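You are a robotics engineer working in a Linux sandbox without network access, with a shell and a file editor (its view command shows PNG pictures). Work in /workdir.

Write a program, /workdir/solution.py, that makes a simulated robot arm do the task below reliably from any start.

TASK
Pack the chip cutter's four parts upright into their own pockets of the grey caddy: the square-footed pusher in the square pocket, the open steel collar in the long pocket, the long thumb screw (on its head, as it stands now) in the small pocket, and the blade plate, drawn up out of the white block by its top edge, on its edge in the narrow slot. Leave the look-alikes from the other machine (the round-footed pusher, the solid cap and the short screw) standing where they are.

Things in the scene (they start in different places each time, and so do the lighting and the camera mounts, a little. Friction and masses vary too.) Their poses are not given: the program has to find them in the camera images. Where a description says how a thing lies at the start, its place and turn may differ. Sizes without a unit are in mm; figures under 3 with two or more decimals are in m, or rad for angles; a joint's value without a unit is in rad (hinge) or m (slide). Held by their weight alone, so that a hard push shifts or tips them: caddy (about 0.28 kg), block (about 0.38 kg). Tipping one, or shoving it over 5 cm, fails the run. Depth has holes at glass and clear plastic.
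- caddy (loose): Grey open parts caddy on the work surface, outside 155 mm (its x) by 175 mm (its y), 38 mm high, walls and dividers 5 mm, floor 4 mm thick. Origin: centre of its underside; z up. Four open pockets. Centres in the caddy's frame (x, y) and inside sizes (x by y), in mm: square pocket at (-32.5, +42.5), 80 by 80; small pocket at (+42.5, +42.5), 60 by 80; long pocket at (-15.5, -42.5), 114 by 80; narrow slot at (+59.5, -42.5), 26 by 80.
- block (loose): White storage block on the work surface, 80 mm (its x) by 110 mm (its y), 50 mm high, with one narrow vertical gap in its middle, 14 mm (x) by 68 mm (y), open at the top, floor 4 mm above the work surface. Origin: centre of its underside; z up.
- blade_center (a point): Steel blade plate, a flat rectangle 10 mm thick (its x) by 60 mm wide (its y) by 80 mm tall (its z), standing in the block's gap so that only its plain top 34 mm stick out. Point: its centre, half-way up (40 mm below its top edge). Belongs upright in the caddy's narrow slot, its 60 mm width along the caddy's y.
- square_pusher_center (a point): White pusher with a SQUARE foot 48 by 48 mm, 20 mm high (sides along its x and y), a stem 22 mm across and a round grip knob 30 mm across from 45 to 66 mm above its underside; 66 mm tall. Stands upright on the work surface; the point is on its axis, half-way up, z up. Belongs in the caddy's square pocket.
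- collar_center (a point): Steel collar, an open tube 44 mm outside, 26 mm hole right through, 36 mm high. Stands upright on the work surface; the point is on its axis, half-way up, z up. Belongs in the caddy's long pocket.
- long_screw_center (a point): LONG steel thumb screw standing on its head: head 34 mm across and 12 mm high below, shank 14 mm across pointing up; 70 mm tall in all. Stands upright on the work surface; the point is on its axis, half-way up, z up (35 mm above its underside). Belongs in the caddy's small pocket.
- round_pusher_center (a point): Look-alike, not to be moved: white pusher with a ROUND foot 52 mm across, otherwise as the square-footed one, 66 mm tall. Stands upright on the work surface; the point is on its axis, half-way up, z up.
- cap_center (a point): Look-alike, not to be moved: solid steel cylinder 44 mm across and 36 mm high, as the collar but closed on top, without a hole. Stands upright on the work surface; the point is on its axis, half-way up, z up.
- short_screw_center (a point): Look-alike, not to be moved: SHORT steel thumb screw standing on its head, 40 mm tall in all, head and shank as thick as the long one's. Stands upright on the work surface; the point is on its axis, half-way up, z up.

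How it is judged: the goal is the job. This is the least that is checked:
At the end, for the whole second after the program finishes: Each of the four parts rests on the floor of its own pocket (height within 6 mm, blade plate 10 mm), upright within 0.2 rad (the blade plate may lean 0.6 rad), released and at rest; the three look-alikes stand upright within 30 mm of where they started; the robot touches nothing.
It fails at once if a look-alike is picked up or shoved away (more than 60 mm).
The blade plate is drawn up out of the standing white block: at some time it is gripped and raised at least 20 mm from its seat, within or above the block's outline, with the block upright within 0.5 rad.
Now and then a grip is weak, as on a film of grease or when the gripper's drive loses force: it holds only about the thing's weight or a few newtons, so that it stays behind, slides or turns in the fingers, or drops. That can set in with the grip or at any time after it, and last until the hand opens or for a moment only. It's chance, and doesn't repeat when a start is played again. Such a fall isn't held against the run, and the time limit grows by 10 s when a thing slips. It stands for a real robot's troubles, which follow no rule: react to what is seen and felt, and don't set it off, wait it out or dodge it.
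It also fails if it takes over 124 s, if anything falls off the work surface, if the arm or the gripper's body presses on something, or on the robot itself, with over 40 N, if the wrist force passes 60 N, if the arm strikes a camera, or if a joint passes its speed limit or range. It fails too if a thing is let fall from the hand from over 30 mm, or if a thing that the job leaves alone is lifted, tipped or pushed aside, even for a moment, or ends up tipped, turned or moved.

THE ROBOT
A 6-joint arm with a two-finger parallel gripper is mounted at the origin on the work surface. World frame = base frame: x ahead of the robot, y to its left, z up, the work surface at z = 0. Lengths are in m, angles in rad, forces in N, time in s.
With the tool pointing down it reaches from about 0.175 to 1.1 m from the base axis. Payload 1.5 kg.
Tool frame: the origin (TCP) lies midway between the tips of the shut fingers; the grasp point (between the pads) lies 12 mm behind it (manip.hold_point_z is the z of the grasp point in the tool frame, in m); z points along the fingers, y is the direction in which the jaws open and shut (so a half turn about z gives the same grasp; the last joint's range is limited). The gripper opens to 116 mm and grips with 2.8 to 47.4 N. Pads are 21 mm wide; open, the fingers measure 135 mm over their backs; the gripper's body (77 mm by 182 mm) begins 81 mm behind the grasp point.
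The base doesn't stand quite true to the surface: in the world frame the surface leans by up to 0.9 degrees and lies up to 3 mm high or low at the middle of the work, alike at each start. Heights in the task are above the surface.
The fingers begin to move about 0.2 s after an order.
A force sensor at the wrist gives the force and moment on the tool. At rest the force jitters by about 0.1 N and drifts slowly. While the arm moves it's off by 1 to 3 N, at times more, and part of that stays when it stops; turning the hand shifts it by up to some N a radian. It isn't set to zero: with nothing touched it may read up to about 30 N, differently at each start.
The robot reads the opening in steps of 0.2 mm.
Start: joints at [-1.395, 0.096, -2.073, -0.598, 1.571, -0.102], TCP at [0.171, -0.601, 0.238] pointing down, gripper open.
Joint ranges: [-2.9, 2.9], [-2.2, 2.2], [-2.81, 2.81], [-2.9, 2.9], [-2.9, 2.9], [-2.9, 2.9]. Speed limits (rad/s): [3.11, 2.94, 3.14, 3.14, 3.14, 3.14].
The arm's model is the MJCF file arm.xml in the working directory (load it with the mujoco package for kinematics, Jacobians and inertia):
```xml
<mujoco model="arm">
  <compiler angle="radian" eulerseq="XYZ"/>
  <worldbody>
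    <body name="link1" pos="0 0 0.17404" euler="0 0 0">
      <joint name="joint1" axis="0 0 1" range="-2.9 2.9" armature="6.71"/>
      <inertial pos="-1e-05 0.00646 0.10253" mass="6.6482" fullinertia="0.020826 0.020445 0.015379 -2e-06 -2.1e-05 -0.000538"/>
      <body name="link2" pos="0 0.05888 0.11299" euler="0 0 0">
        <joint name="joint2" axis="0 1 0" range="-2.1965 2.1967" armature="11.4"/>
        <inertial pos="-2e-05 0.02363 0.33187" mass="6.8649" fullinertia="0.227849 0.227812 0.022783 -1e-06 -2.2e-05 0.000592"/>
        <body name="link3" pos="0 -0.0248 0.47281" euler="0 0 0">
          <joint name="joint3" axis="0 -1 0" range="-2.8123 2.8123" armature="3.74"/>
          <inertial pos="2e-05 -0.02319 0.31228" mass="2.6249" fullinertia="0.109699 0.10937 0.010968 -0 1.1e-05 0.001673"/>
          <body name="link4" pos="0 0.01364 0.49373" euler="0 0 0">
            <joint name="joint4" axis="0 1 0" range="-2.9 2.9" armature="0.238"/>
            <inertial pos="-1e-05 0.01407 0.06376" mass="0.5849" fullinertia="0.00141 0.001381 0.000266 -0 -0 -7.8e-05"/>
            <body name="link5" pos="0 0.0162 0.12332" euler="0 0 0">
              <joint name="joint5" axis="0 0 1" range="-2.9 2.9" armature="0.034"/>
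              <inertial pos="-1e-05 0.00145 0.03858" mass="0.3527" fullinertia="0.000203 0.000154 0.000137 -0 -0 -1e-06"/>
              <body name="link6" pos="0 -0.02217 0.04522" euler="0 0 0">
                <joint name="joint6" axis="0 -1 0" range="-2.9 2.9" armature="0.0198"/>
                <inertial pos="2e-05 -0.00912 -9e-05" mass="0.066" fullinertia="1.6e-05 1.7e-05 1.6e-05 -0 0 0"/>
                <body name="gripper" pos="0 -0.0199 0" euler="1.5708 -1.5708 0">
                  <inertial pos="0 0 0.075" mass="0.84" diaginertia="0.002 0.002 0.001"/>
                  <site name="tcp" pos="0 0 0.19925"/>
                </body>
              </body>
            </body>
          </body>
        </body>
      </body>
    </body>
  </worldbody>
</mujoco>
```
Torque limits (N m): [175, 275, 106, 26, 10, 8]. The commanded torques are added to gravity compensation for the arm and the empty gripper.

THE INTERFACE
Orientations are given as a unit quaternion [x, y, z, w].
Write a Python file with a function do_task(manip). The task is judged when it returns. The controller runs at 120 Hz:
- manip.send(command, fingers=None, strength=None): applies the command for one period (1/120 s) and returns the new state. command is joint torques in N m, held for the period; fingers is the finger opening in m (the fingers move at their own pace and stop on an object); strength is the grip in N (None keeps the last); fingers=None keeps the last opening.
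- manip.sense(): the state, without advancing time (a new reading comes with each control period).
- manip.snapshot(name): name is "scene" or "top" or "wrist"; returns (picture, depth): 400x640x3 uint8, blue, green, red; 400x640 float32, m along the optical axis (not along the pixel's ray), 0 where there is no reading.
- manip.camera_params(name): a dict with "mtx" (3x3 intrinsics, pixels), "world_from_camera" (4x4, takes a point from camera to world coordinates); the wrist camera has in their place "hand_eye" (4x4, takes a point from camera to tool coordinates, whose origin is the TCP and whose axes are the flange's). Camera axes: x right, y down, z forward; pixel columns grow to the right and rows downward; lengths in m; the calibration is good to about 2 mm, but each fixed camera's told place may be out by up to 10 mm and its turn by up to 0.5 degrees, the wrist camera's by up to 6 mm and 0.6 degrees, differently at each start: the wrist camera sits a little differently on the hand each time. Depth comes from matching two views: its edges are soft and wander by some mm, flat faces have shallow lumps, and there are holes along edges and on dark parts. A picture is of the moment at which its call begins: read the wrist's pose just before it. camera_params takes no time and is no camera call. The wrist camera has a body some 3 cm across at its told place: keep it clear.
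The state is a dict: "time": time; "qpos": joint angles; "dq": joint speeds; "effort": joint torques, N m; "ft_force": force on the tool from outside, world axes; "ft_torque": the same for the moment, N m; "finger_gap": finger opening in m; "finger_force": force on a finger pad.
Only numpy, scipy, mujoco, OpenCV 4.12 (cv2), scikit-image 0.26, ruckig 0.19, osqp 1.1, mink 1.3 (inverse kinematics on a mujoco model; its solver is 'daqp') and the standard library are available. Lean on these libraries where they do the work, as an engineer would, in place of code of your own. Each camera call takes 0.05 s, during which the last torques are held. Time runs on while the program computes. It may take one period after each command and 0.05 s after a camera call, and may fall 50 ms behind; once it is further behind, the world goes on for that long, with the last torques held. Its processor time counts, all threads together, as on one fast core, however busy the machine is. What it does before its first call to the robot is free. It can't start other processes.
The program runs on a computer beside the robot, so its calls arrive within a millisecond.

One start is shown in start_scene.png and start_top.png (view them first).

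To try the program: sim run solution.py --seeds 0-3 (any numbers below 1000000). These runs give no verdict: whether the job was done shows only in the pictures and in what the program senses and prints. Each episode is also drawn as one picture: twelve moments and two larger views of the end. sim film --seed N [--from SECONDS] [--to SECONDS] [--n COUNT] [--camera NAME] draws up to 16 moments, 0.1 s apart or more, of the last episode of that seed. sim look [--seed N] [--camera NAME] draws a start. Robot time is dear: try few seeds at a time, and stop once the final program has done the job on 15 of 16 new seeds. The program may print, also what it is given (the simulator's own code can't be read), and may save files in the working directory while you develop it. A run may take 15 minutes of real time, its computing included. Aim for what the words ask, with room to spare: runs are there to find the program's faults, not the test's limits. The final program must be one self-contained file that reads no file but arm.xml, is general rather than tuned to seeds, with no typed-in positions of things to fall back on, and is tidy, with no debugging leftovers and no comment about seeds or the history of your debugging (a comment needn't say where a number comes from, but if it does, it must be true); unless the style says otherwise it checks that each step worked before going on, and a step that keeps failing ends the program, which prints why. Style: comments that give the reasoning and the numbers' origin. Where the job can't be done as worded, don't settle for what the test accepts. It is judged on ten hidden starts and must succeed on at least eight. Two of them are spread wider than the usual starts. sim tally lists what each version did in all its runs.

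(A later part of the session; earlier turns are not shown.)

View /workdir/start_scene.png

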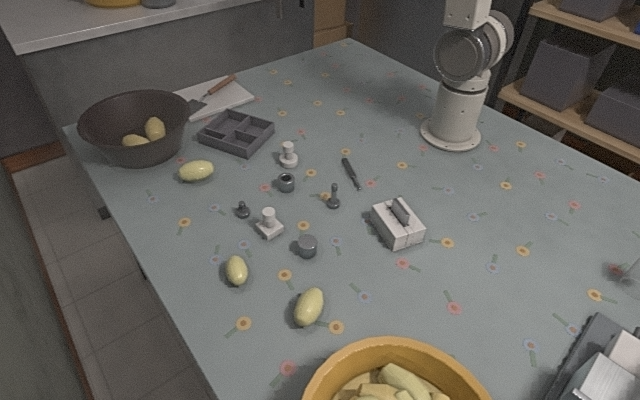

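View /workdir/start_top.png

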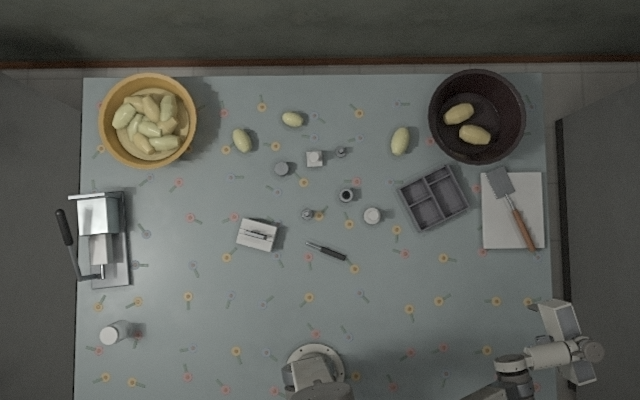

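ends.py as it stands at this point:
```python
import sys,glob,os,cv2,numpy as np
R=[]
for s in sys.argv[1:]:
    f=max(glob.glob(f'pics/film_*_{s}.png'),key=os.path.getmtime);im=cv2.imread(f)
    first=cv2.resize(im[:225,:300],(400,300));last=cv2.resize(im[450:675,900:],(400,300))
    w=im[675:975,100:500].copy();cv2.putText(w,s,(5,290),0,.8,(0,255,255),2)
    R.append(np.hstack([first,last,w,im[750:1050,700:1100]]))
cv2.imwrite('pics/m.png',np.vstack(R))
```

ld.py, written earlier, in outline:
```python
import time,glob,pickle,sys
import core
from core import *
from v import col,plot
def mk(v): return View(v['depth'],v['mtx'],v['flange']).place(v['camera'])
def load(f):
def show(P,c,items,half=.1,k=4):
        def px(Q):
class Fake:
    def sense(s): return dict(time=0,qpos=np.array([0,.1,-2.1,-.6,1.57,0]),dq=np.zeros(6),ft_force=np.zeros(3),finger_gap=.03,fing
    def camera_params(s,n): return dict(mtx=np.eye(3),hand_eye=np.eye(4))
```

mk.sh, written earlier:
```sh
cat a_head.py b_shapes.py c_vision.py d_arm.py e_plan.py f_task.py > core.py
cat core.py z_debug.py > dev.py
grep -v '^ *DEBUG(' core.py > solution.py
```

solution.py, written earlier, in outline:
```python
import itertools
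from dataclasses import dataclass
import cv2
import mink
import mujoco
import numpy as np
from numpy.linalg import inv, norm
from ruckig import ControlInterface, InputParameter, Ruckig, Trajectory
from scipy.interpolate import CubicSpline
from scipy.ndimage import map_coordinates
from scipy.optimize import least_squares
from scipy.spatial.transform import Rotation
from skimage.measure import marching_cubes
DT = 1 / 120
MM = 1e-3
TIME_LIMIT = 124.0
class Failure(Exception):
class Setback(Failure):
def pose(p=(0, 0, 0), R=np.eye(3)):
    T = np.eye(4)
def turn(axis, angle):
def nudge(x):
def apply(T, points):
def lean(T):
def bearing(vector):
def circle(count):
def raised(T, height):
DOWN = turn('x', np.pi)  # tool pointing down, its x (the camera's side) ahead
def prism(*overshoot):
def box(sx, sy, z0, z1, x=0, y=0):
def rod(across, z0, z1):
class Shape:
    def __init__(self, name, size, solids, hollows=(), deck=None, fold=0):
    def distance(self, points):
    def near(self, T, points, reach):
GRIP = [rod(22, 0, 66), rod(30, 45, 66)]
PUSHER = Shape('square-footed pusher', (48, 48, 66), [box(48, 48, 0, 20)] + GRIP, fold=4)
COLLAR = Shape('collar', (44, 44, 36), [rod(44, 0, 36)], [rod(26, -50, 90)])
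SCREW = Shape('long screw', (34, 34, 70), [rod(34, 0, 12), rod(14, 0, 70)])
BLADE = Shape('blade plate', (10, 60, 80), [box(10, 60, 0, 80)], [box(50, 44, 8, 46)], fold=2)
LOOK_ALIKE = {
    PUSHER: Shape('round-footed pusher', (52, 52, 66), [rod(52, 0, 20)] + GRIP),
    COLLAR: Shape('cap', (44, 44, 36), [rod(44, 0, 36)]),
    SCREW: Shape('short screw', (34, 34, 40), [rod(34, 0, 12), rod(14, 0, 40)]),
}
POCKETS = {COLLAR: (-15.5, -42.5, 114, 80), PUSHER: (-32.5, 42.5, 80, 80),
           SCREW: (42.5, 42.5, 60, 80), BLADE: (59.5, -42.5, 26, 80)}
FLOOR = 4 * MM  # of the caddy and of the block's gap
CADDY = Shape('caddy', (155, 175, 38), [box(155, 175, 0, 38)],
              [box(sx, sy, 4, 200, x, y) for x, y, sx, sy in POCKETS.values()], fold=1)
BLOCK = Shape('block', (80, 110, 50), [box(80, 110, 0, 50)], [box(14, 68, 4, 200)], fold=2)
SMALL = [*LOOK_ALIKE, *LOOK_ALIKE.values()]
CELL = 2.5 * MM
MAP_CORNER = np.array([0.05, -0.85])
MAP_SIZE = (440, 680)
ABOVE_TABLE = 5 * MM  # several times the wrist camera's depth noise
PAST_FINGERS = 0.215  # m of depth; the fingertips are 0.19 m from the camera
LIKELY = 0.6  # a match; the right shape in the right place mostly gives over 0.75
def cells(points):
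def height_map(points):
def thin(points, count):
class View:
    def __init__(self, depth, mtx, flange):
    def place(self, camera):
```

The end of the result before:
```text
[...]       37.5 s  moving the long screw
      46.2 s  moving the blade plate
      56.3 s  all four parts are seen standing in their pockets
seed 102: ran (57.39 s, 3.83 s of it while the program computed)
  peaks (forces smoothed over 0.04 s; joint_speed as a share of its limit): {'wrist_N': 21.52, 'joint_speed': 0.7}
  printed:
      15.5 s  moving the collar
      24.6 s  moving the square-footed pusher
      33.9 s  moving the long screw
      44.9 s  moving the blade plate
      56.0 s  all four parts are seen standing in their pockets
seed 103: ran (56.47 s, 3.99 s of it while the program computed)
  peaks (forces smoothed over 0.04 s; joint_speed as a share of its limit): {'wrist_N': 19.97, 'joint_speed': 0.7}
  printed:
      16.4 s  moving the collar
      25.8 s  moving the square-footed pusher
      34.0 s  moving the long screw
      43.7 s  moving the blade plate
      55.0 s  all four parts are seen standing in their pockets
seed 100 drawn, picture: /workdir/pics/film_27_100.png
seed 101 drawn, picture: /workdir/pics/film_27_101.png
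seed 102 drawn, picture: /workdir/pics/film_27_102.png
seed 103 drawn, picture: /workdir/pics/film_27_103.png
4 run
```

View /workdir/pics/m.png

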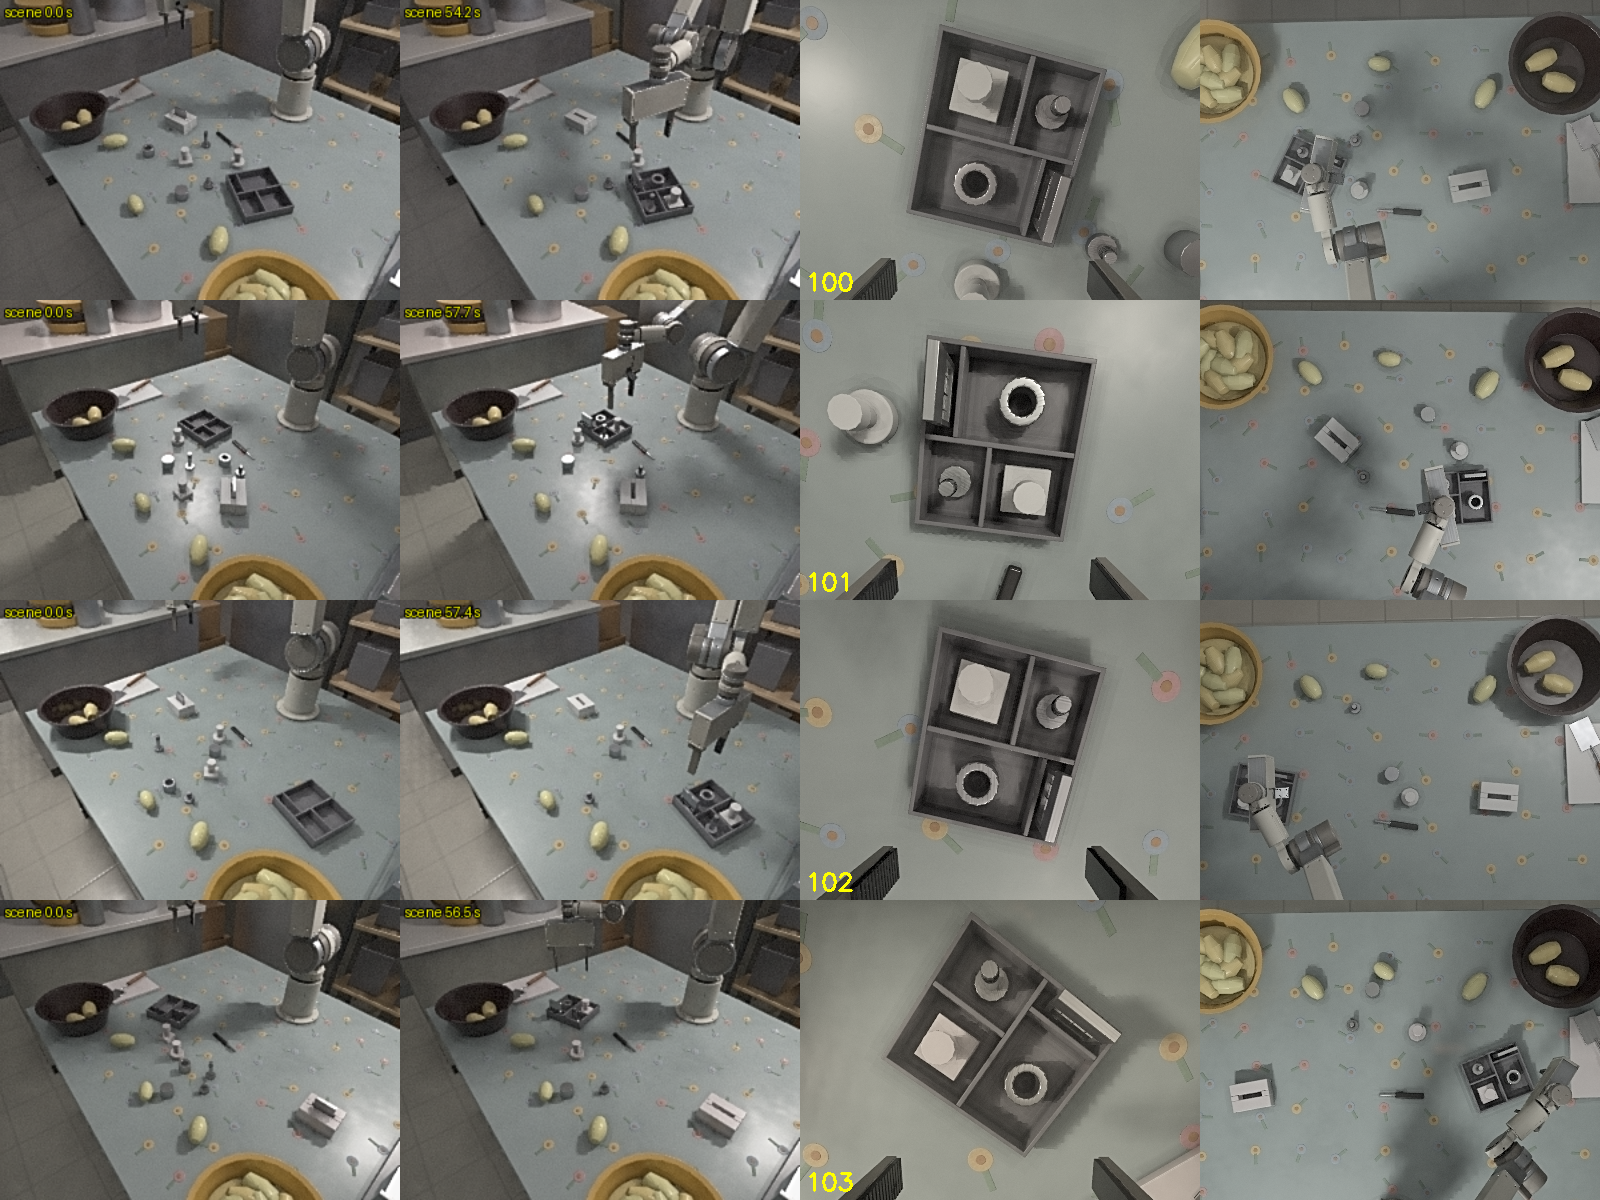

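```bash
cd /workdir; sim run solution.py --seeds 104-109 | grep -v drawn; python ends.py 104 105 106 107 108 109
```

View /workdir/pics/m.png

```text
seed 104: ran (65.1 s, 4.13 s of it while the program computed)
  peaks (forces smoothed over 0.04 s; joint_speed as a share of its limit): {'wrist_N': 19.62, 'joint_speed': 0.7}
  printed:
      16.8 s  moving the collar
      25.9 s  moving the square-footed pusher
      34.8 s  moving the long screw
      45.0 s  moving the blade plate
      48.3 s  the blade plate slips
      52.5 s  moving the blade plate
      63.6 s  all four parts are seen standing in their pockets
seed 105: ran (57.26 s, 3.88 s of it while the program computed)
  peaks (forces smoothed over 0.04 s; joint_speed as a share of its limit): {'wrist_N': 27.17, 'joint_speed': 0.7}
  printed:
      16.7 s  moving the collar
      25.1 s  moving the square-footed pusher
      34.8 s  moving the long screw
      44.6 s  moving the blade plate
      55.8 s  all four parts are seen standing in their pockets
seed 106: ran (54.5 s, 3.97 s of it while the program computed)
  peaks (forces smoothed over 0.04 s; joint_speed as a share of its limit): {'wrist_N': 14.97, 'joint_speed': 0.7}
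  printed:
      16.2 s  moving the collar
      25.0 s  moving the square-footed pusher
      33.6 s  moving the long screw
      42.8 s  moving the blade plate
      53.1 s  all four parts are seen standing in their pockets
seed 107: ran (58.52 s, 4.06 s of it while the program computed)
  peaks (forces smoothed over 0.04 s; joint_speed as a share of its limit): {'wrist_N': 20.87, 'joint_speed': 0.7}
  printed:
      16.9 s  moving the collar
      25.6 s  moving the square-footed pusher
      34.0 s  moving the long screw
      44.6 s  moving the blade plate
      57.1 s  all four parts are seen standing in their pockets
seed 108: ran (54.28 s, 3.94 s of it while the program computed)
  peaks (forces smoothed over 0.04 s; joint_speed as a share of its limit): {'wrist_N': 18.31, 'joint_speed': 0.7}
  printed:
      15.8 s  moving the collar
      23.9 s  moving the square-footed pusher
      33.2 s  moving the long screw
      42.6 s  moving the blade plate
      52.8 s  all four parts are seen standing in their pockets
seed 109: ran (55.57 s, 3.77 s of it while the program computed)
  peaks (forces smoothed over 0.04 s; joint_speed as a share of its limit): {'wrist_N': 17.18, 'joint_speed': 0.7}
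  printed:
      16.3 s  moving the collar
      25.0 s  moving the square-footed pusher
      33.3 s  moving the long screw
      43.2 s  moving the blade plate
      54.2 s  all four parts are seen standing in their pockets
6 run
```

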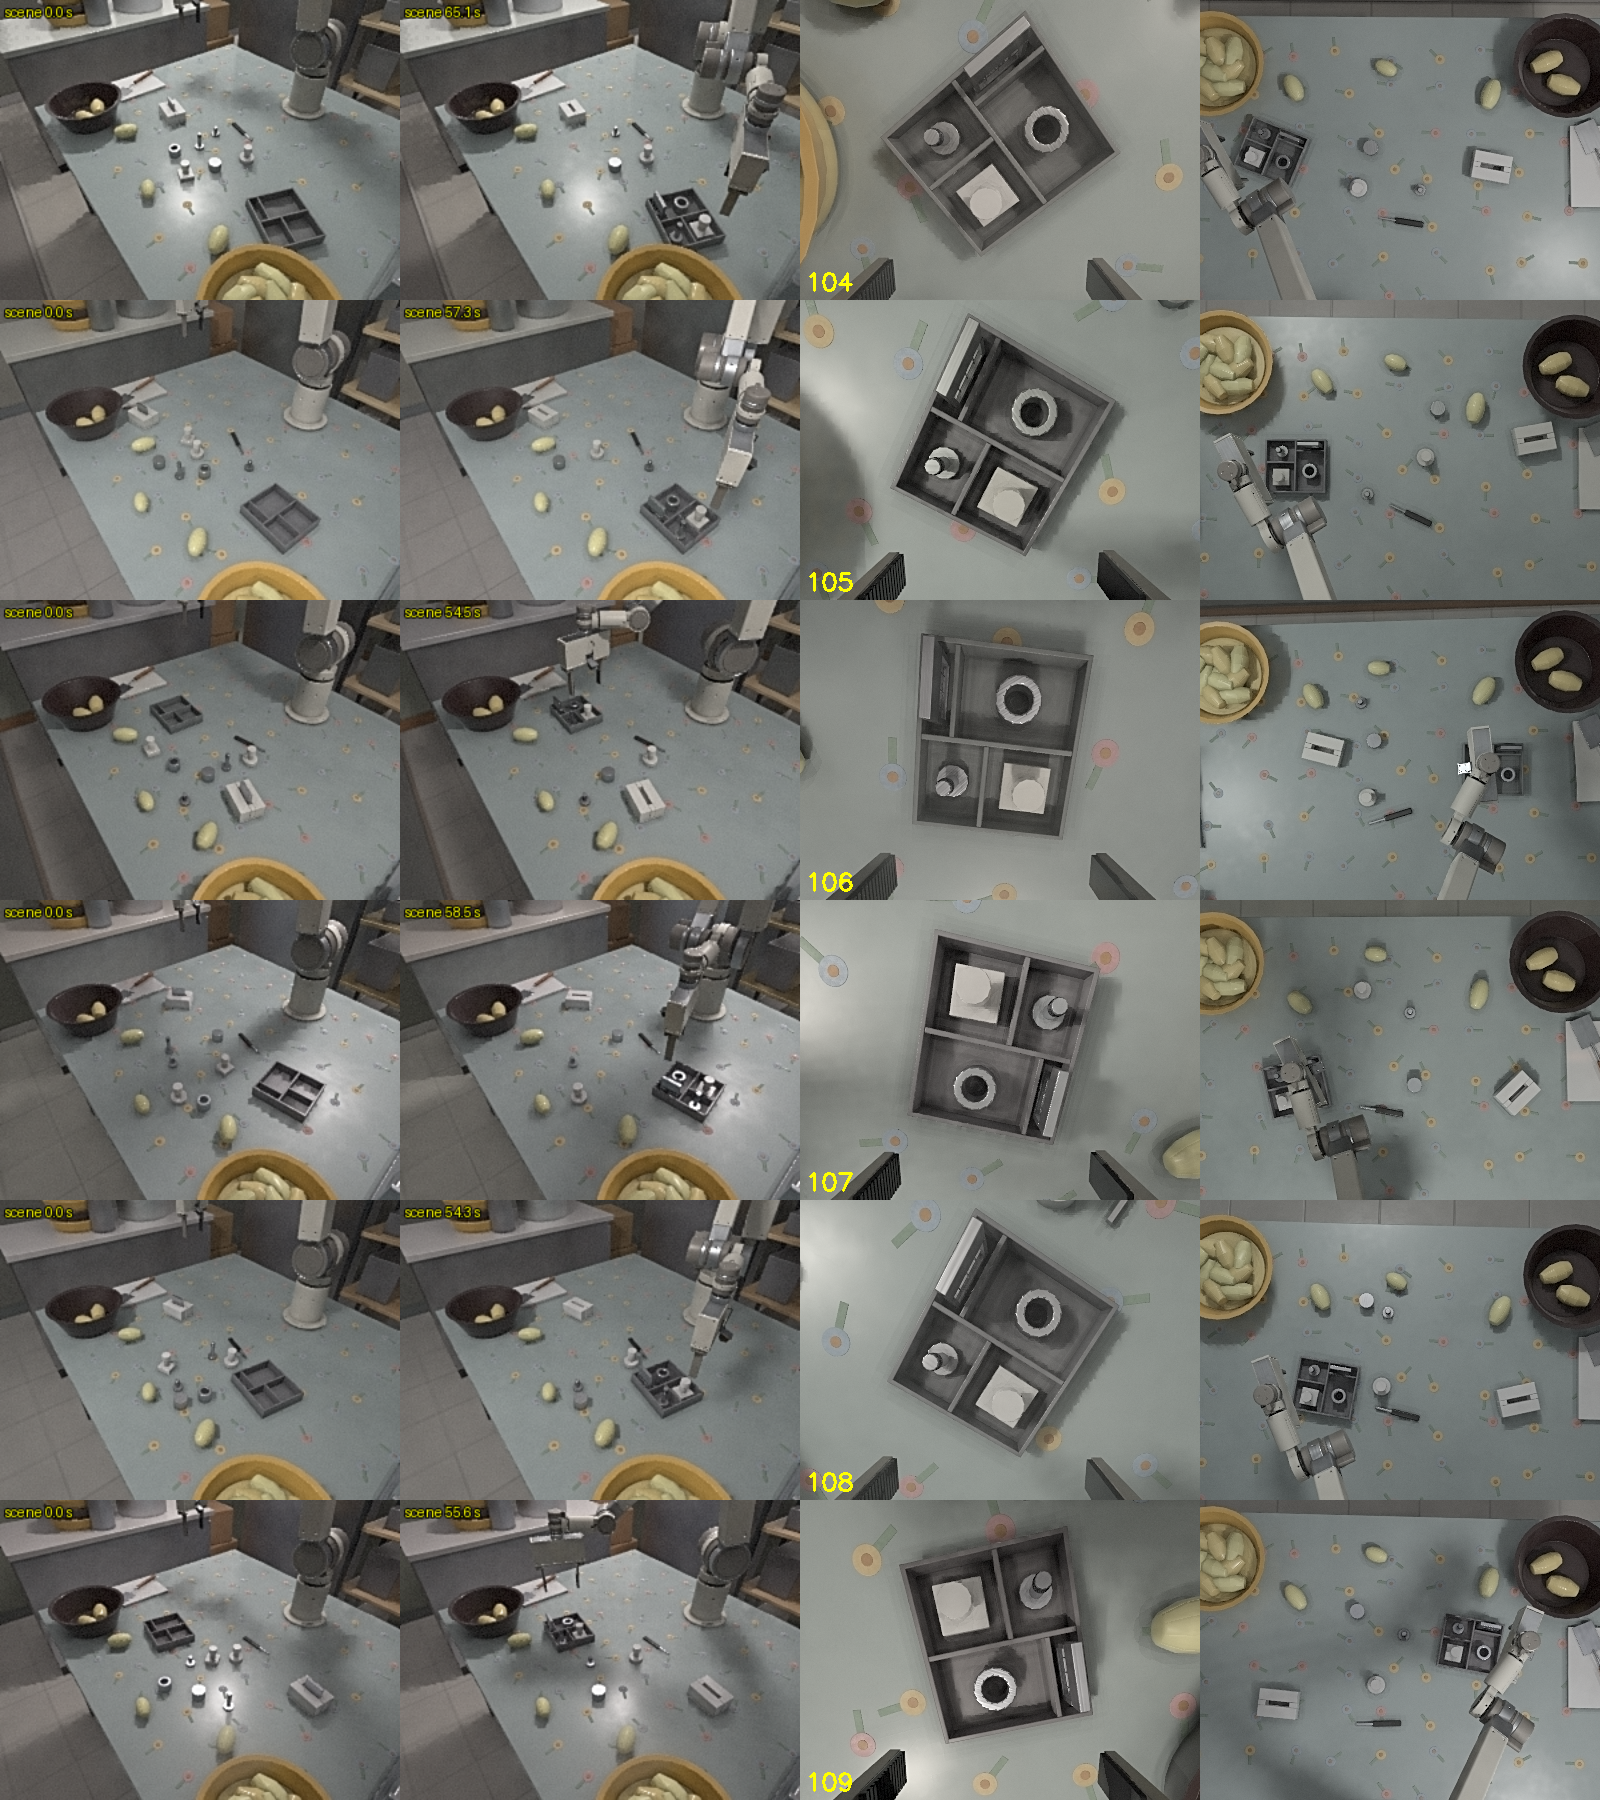

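```bash
cd /workdir; cat > t7.py <<'E'
from ld import *
core.DEBUG=lambda *a:0
D=load('data/run_40619.pkl');rng=np.random.default_rng(1);bad=0;N=0
for n in range(120):
    J=job(D);base=dict(J.poses);J.poses={};ok=True
    side=rng.choice([-1,1])
    for S,xr,yr in [(CADDY,(.3,.72),(side*.12,side*.5)),(BLOCK,(.3,.72),(-side*.12,-side*.5))]+[(S,(.38,.8),(-.22,.22)) for S in LOOK_ALIKE]:
        H=np.maximum(J.scenery,.12*(1-J.seen)).astype(np.float32) if not J.poses else J.obstacles().heights
        W=Obstacles(H).widened(.015)
        for k in range(300):
            T=pose((rng.uniform(*xr),yr[0]+(yr[1]-yr[0])*rng.random(),0))@turn('z',rng.uniform(-1.2,1.2))
            if W[cells(apply(T,S.skin))].max()<.005 and norm(T[:2,3])>.38: break
        J.poses[S]=T
    J.poses[BLADE]=raised(J.poses[BLOCK],FLOOR);N+=1
    for S in POCKETS:
        try:
            P=Planner(J.arm,J.mount,S,J.obstacles(S));T=J.poses[S];g,goal=P.transfer(T,J.poses[CADDY])
            J.crossing(T@g.hold@BACK_OFF,J.obstacles(),.116);J.arm.q=J.arm.solve(T@g.hold)
            j=J.crossing(goal@g.hold,P.obstacles,g.width,apply(inv(g.hold),thin(S.skin,400)))
            J.poses[S]=goal;J.arm.q=J.arm.solve(goal@g.hold@BACK_OFF)
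            V=J.viewpoint(J.poses[CADDY][:3,3],.35,np.clip(-J.arm.q[5],-1.6,1.6));J.crossing(V,J.obstacles(),.116);J.arm.q=J.arm.solve(V)
            if tilt(g.hold)>.1: print('  tilted',S.name,norm(goal[:2,3]),round(g.cost,1))
        except Failure as e:
            bad+=1;print(n,S.name,e,'part',T[:2,3],'caddy',J.poses[CADDY][:2,3],'r',round(norm(J.poses[CADDY][:2,3]),3),round(norm(pocket_pose(S,J.poses[CADDY])[:2,3]),3));break
print(bad,N)
E
python t7.py
```

```text
17 square-footed pusher there is no room to set it down part [0.47 0.03] caddy [ 0.31 -0.23] r 0.385 0.336
27 square-footed pusher there is no room to set it down part [ 0.54 -0.09] caddy [ 0.34 -0.24] r 0.412 0.36
118 blade plate there is no room to set it down part [ 0.59 -0.37] caddy [0.3  0.27] r 0.405 0.354
3 120
```

```bash
cd /workdir; sim run solution.py --seeds 110-115 | grep -v drawn; python ends.py 110 111 112 113 114 115
```

View /workdir/pics/m.png

```text
seed 110: ran (56.53 s, 3.85 s of it while the program computed)
  peaks (forces smoothed over 0.04 s; joint_speed as a share of its limit): {'wrist_N': 18.96, 'joint_speed': 0.7}
  printed:
      16.7 s  moving the collar
      25.9 s  moving the square-footed pusher
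      35.0 s  moving the long screw
      43.9 s  moving the blade plate
      55.1 s  all four parts are seen standing in their pockets
seed 111: ran (53.36 s, 3.85 s of it while the program computed)
  peaks (forces smoothed over 0.04 s; joint_speed as a share of its limit): {'wrist_N': 17.84, 'joint_speed': 0.7}
  printed:
      16.1 s  moving the collar
      24.2 s  moving the square-footed pusher
      32.5 s  moving the long screw
      42.1 s  moving the blade plate
      52.0 s  all four parts are seen standing in their pockets
seed 112: ran (58.33 s, 3.94 s of it while the program computed)
  peaks (forces smoothed over 0.04 s; joint_speed as a share of its limit): {'wrist_N': 30.14, 'joint_speed': 0.7}
  printed:
      16.6 s  moving the collar
      26.0 s  moving the square-footed pusher
      35.0 s  moving the long screw
      46.1 s  moving the blade plate
      56.9 s  all four parts are seen standing in their pockets
seed 113: ran (55.98 s, 3.9 s of it while the program computed)
  peaks (forces smoothed over 0.04 s; joint_speed as a share of its limit): {'wrist_N': 21.05, 'joint_speed': 0.7}
  printed:
      16.0 s  moving the collar
      25.4 s  moving the square-footed pusher
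      34.1 s  moving the long screw
      43.5 s  moving the blade plate
      54.5 s  all four parts are seen standing in their pockets
seed 114: ran (54.21 s, 3.78 s of it while the program computed)
  peaks (forces smoothed over 0.04 s; joint_speed as a share of its limit): {'wrist_N': 24.35, 'joint_speed': 0.7}
  printed:
      15.8 s  moving the collar
      25.4 s  moving the square-footed pusher
      33.3 s  moving the long screw
      41.8 s  moving the blade plate
      52.8 s  all four parts are seen standing in their pockets
seed 115: ran (58.68 s, 3.8 s of it while the program computed)
  peaks (forces smoothed over 0.04 s; joint_speed as a share of its limit): {'wrist_N': 22.88, 'joint_speed': 0.7}
  printed:
      15.5 s  moving the collar
      25.0 s  moving the square-footed pusher
      35.4 s  moving the long screw
      45.8 s  moving the blade plate
      57.3 s  all four parts are seen standing in their pockets
6 run
```

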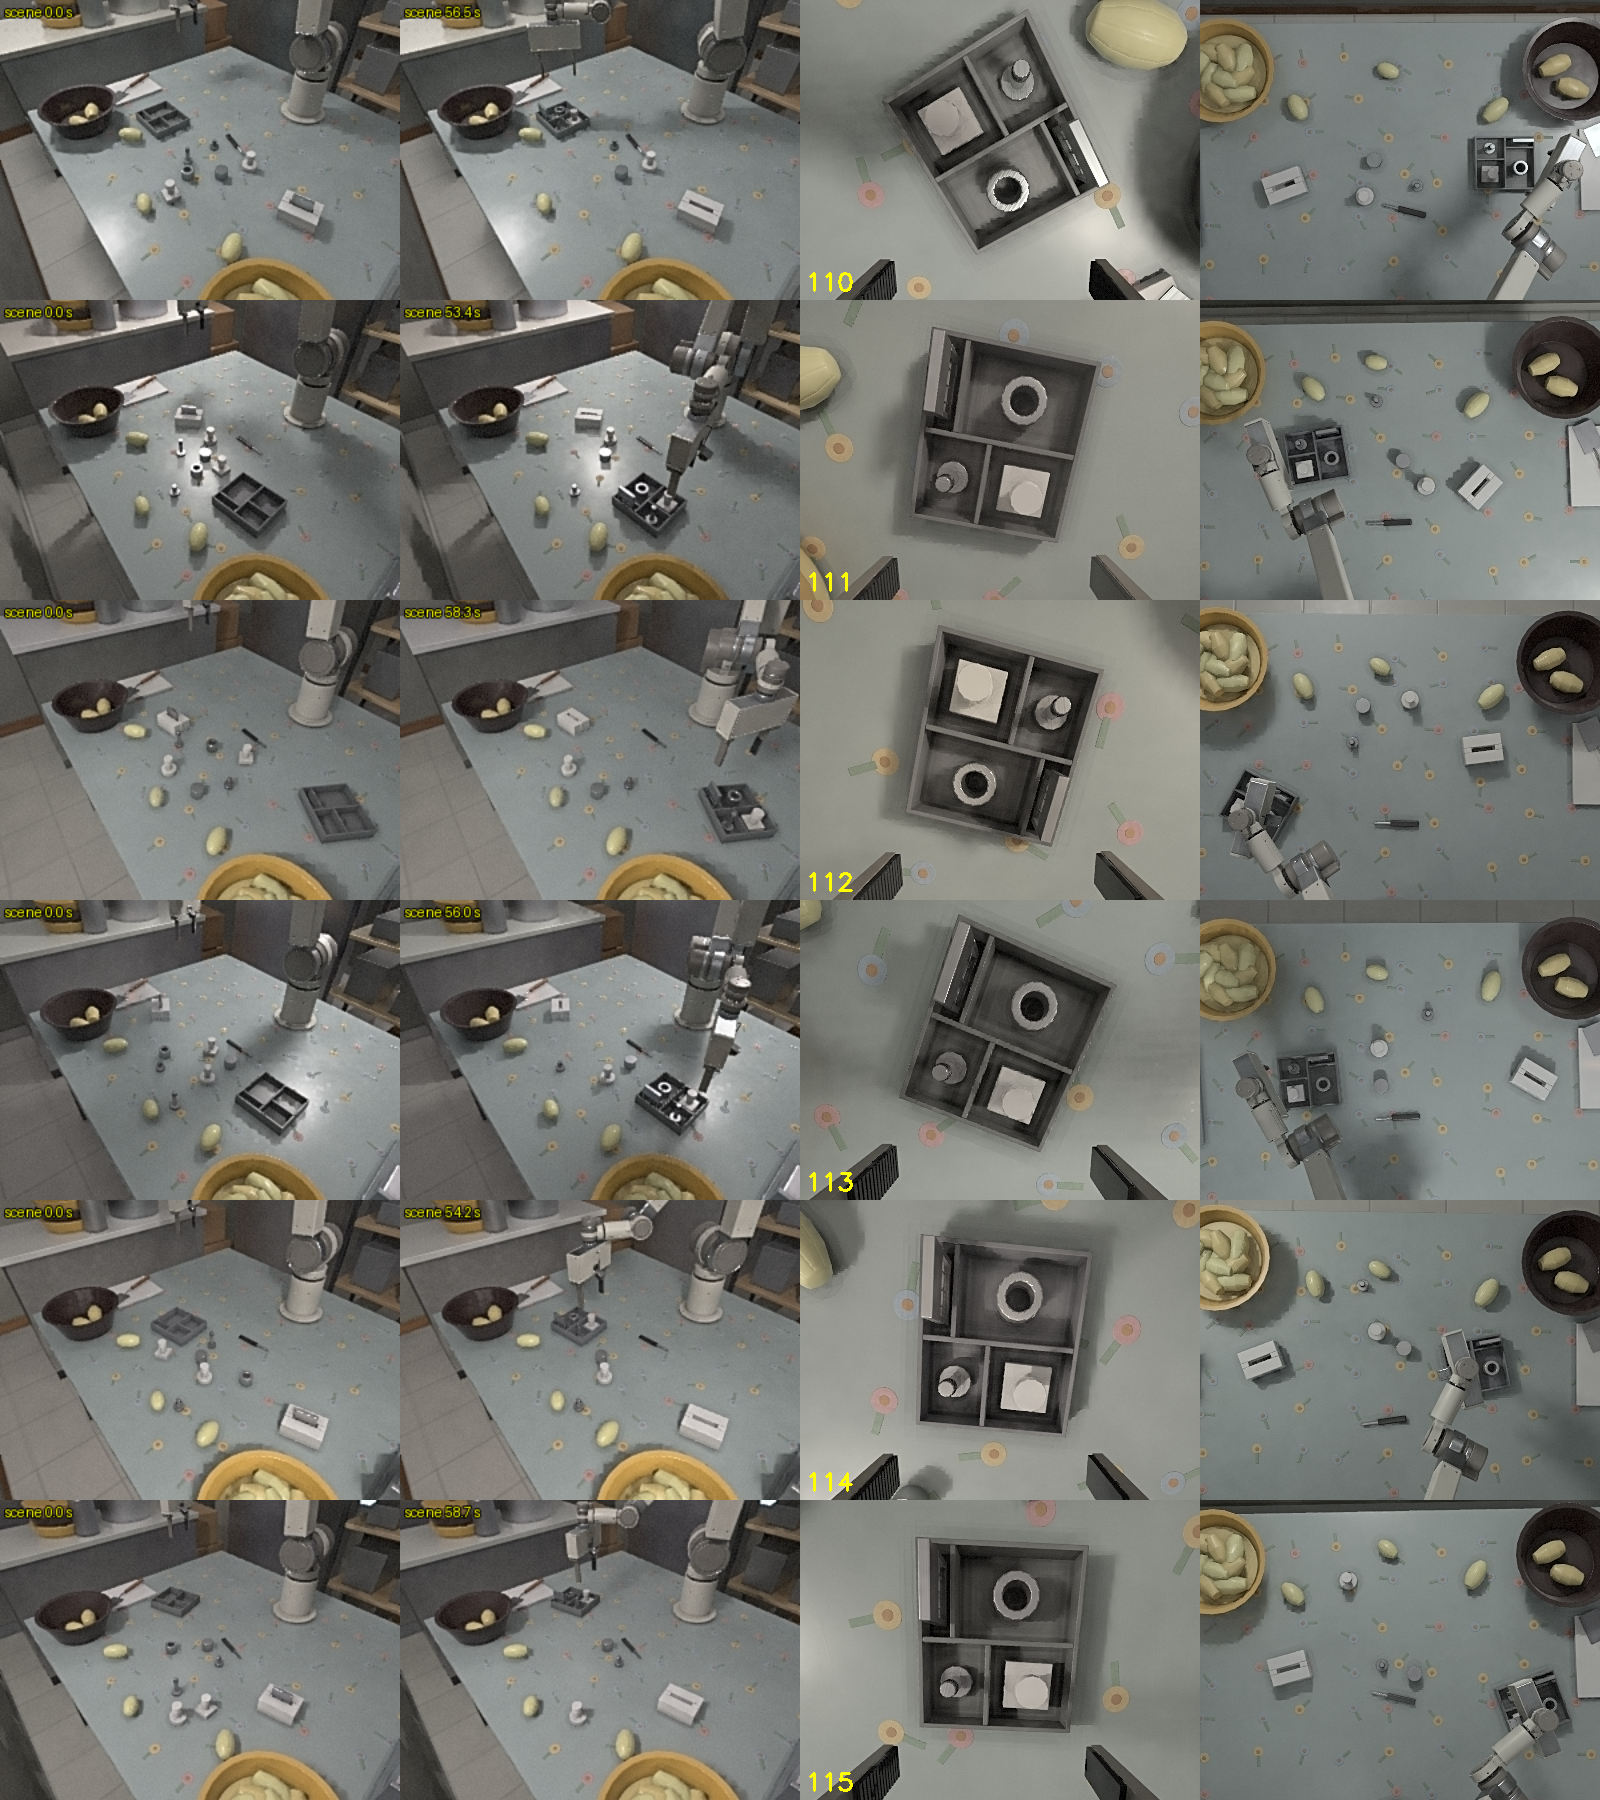

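```bash
cd /workdir; sim tally; grep -n -i -E 'debug|seed|pickle|open\(' solution.py; python -c "import solution; print('ok')"; mkdir -p development; for f in *.py mk.sh data; do [ $f != solution.py ] && mv $f development/; done; rm -rf __pycache__; ls
```

```text
versions 1-1: 1 runs
version 2, p1.py: 1 runs, on seeds 1; peak wrist force 2 N, highest fall 0 mm, largest shift of a thing to be left alone 0 mm
version 3, p2.py: 3 runs, on seeds 2-4; peak wrist force 2 N, highest fall 0 mm, largest shift of a thing to be left alone 0 mm
version 4, dev.py: 1 runs, on seeds 1; peak wrist force 2 N, highest fall 0 mm, largest shift of a thing to be left alone 0 mm
version 5, dev.py: 1 runs, on seeds 1; peak wrist force 44 N, highest fall 0 mm, largest shift of a thing to be left alone 7 mm
version 6, dev.py: 1 runs, on seeds 1; peak wrist force 16 N, highest fall 0 mm, largest shift of a thing to be left alone 0 mm
version 7, dev.py: 4 runs, on seeds 2-5; peak wrist force 20 N, highest fall 5 mm, largest shift of a thing to be left alone 0 mm
version 8, inj.py: 2 runs, on seeds 2-3; peak wrist force 22 N, highest fall 38 mm, largest shift of a thing to be left alone 1 mm
version 9, inj.py: 2 runs, on seeds 2-3; peak wrist force 19 N, highest fall 39 mm, largest shift of a thing to be left alone 17 mm
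version 10, inj.py: 2 runs, on seeds 2,6; peak wrist force 22 N, highest fall 47 mm, largest shift of a thing to be left alone 0 mm
version 11, inj.py: 3 runs, on seeds 7-9; peak wrist force 29 N, highest fall 19 mm, largest shift of a thing to be left alone 0 mm
version 12, inj.py: 2 runs, on seeds 8-9; peak wrist force 28 N, highest fall 7 mm, largest shift of a thing to be left alone 0 mm
version 13, solution.py as it stands: 16 runs, on seeds 100-115; peak wrist force 30 N, highest fall 0 mm, largest shift of a thing to be left alone 1 mm
ok
arm.xml
development
pics
solution.py
start_scene.png
start_top.png
```

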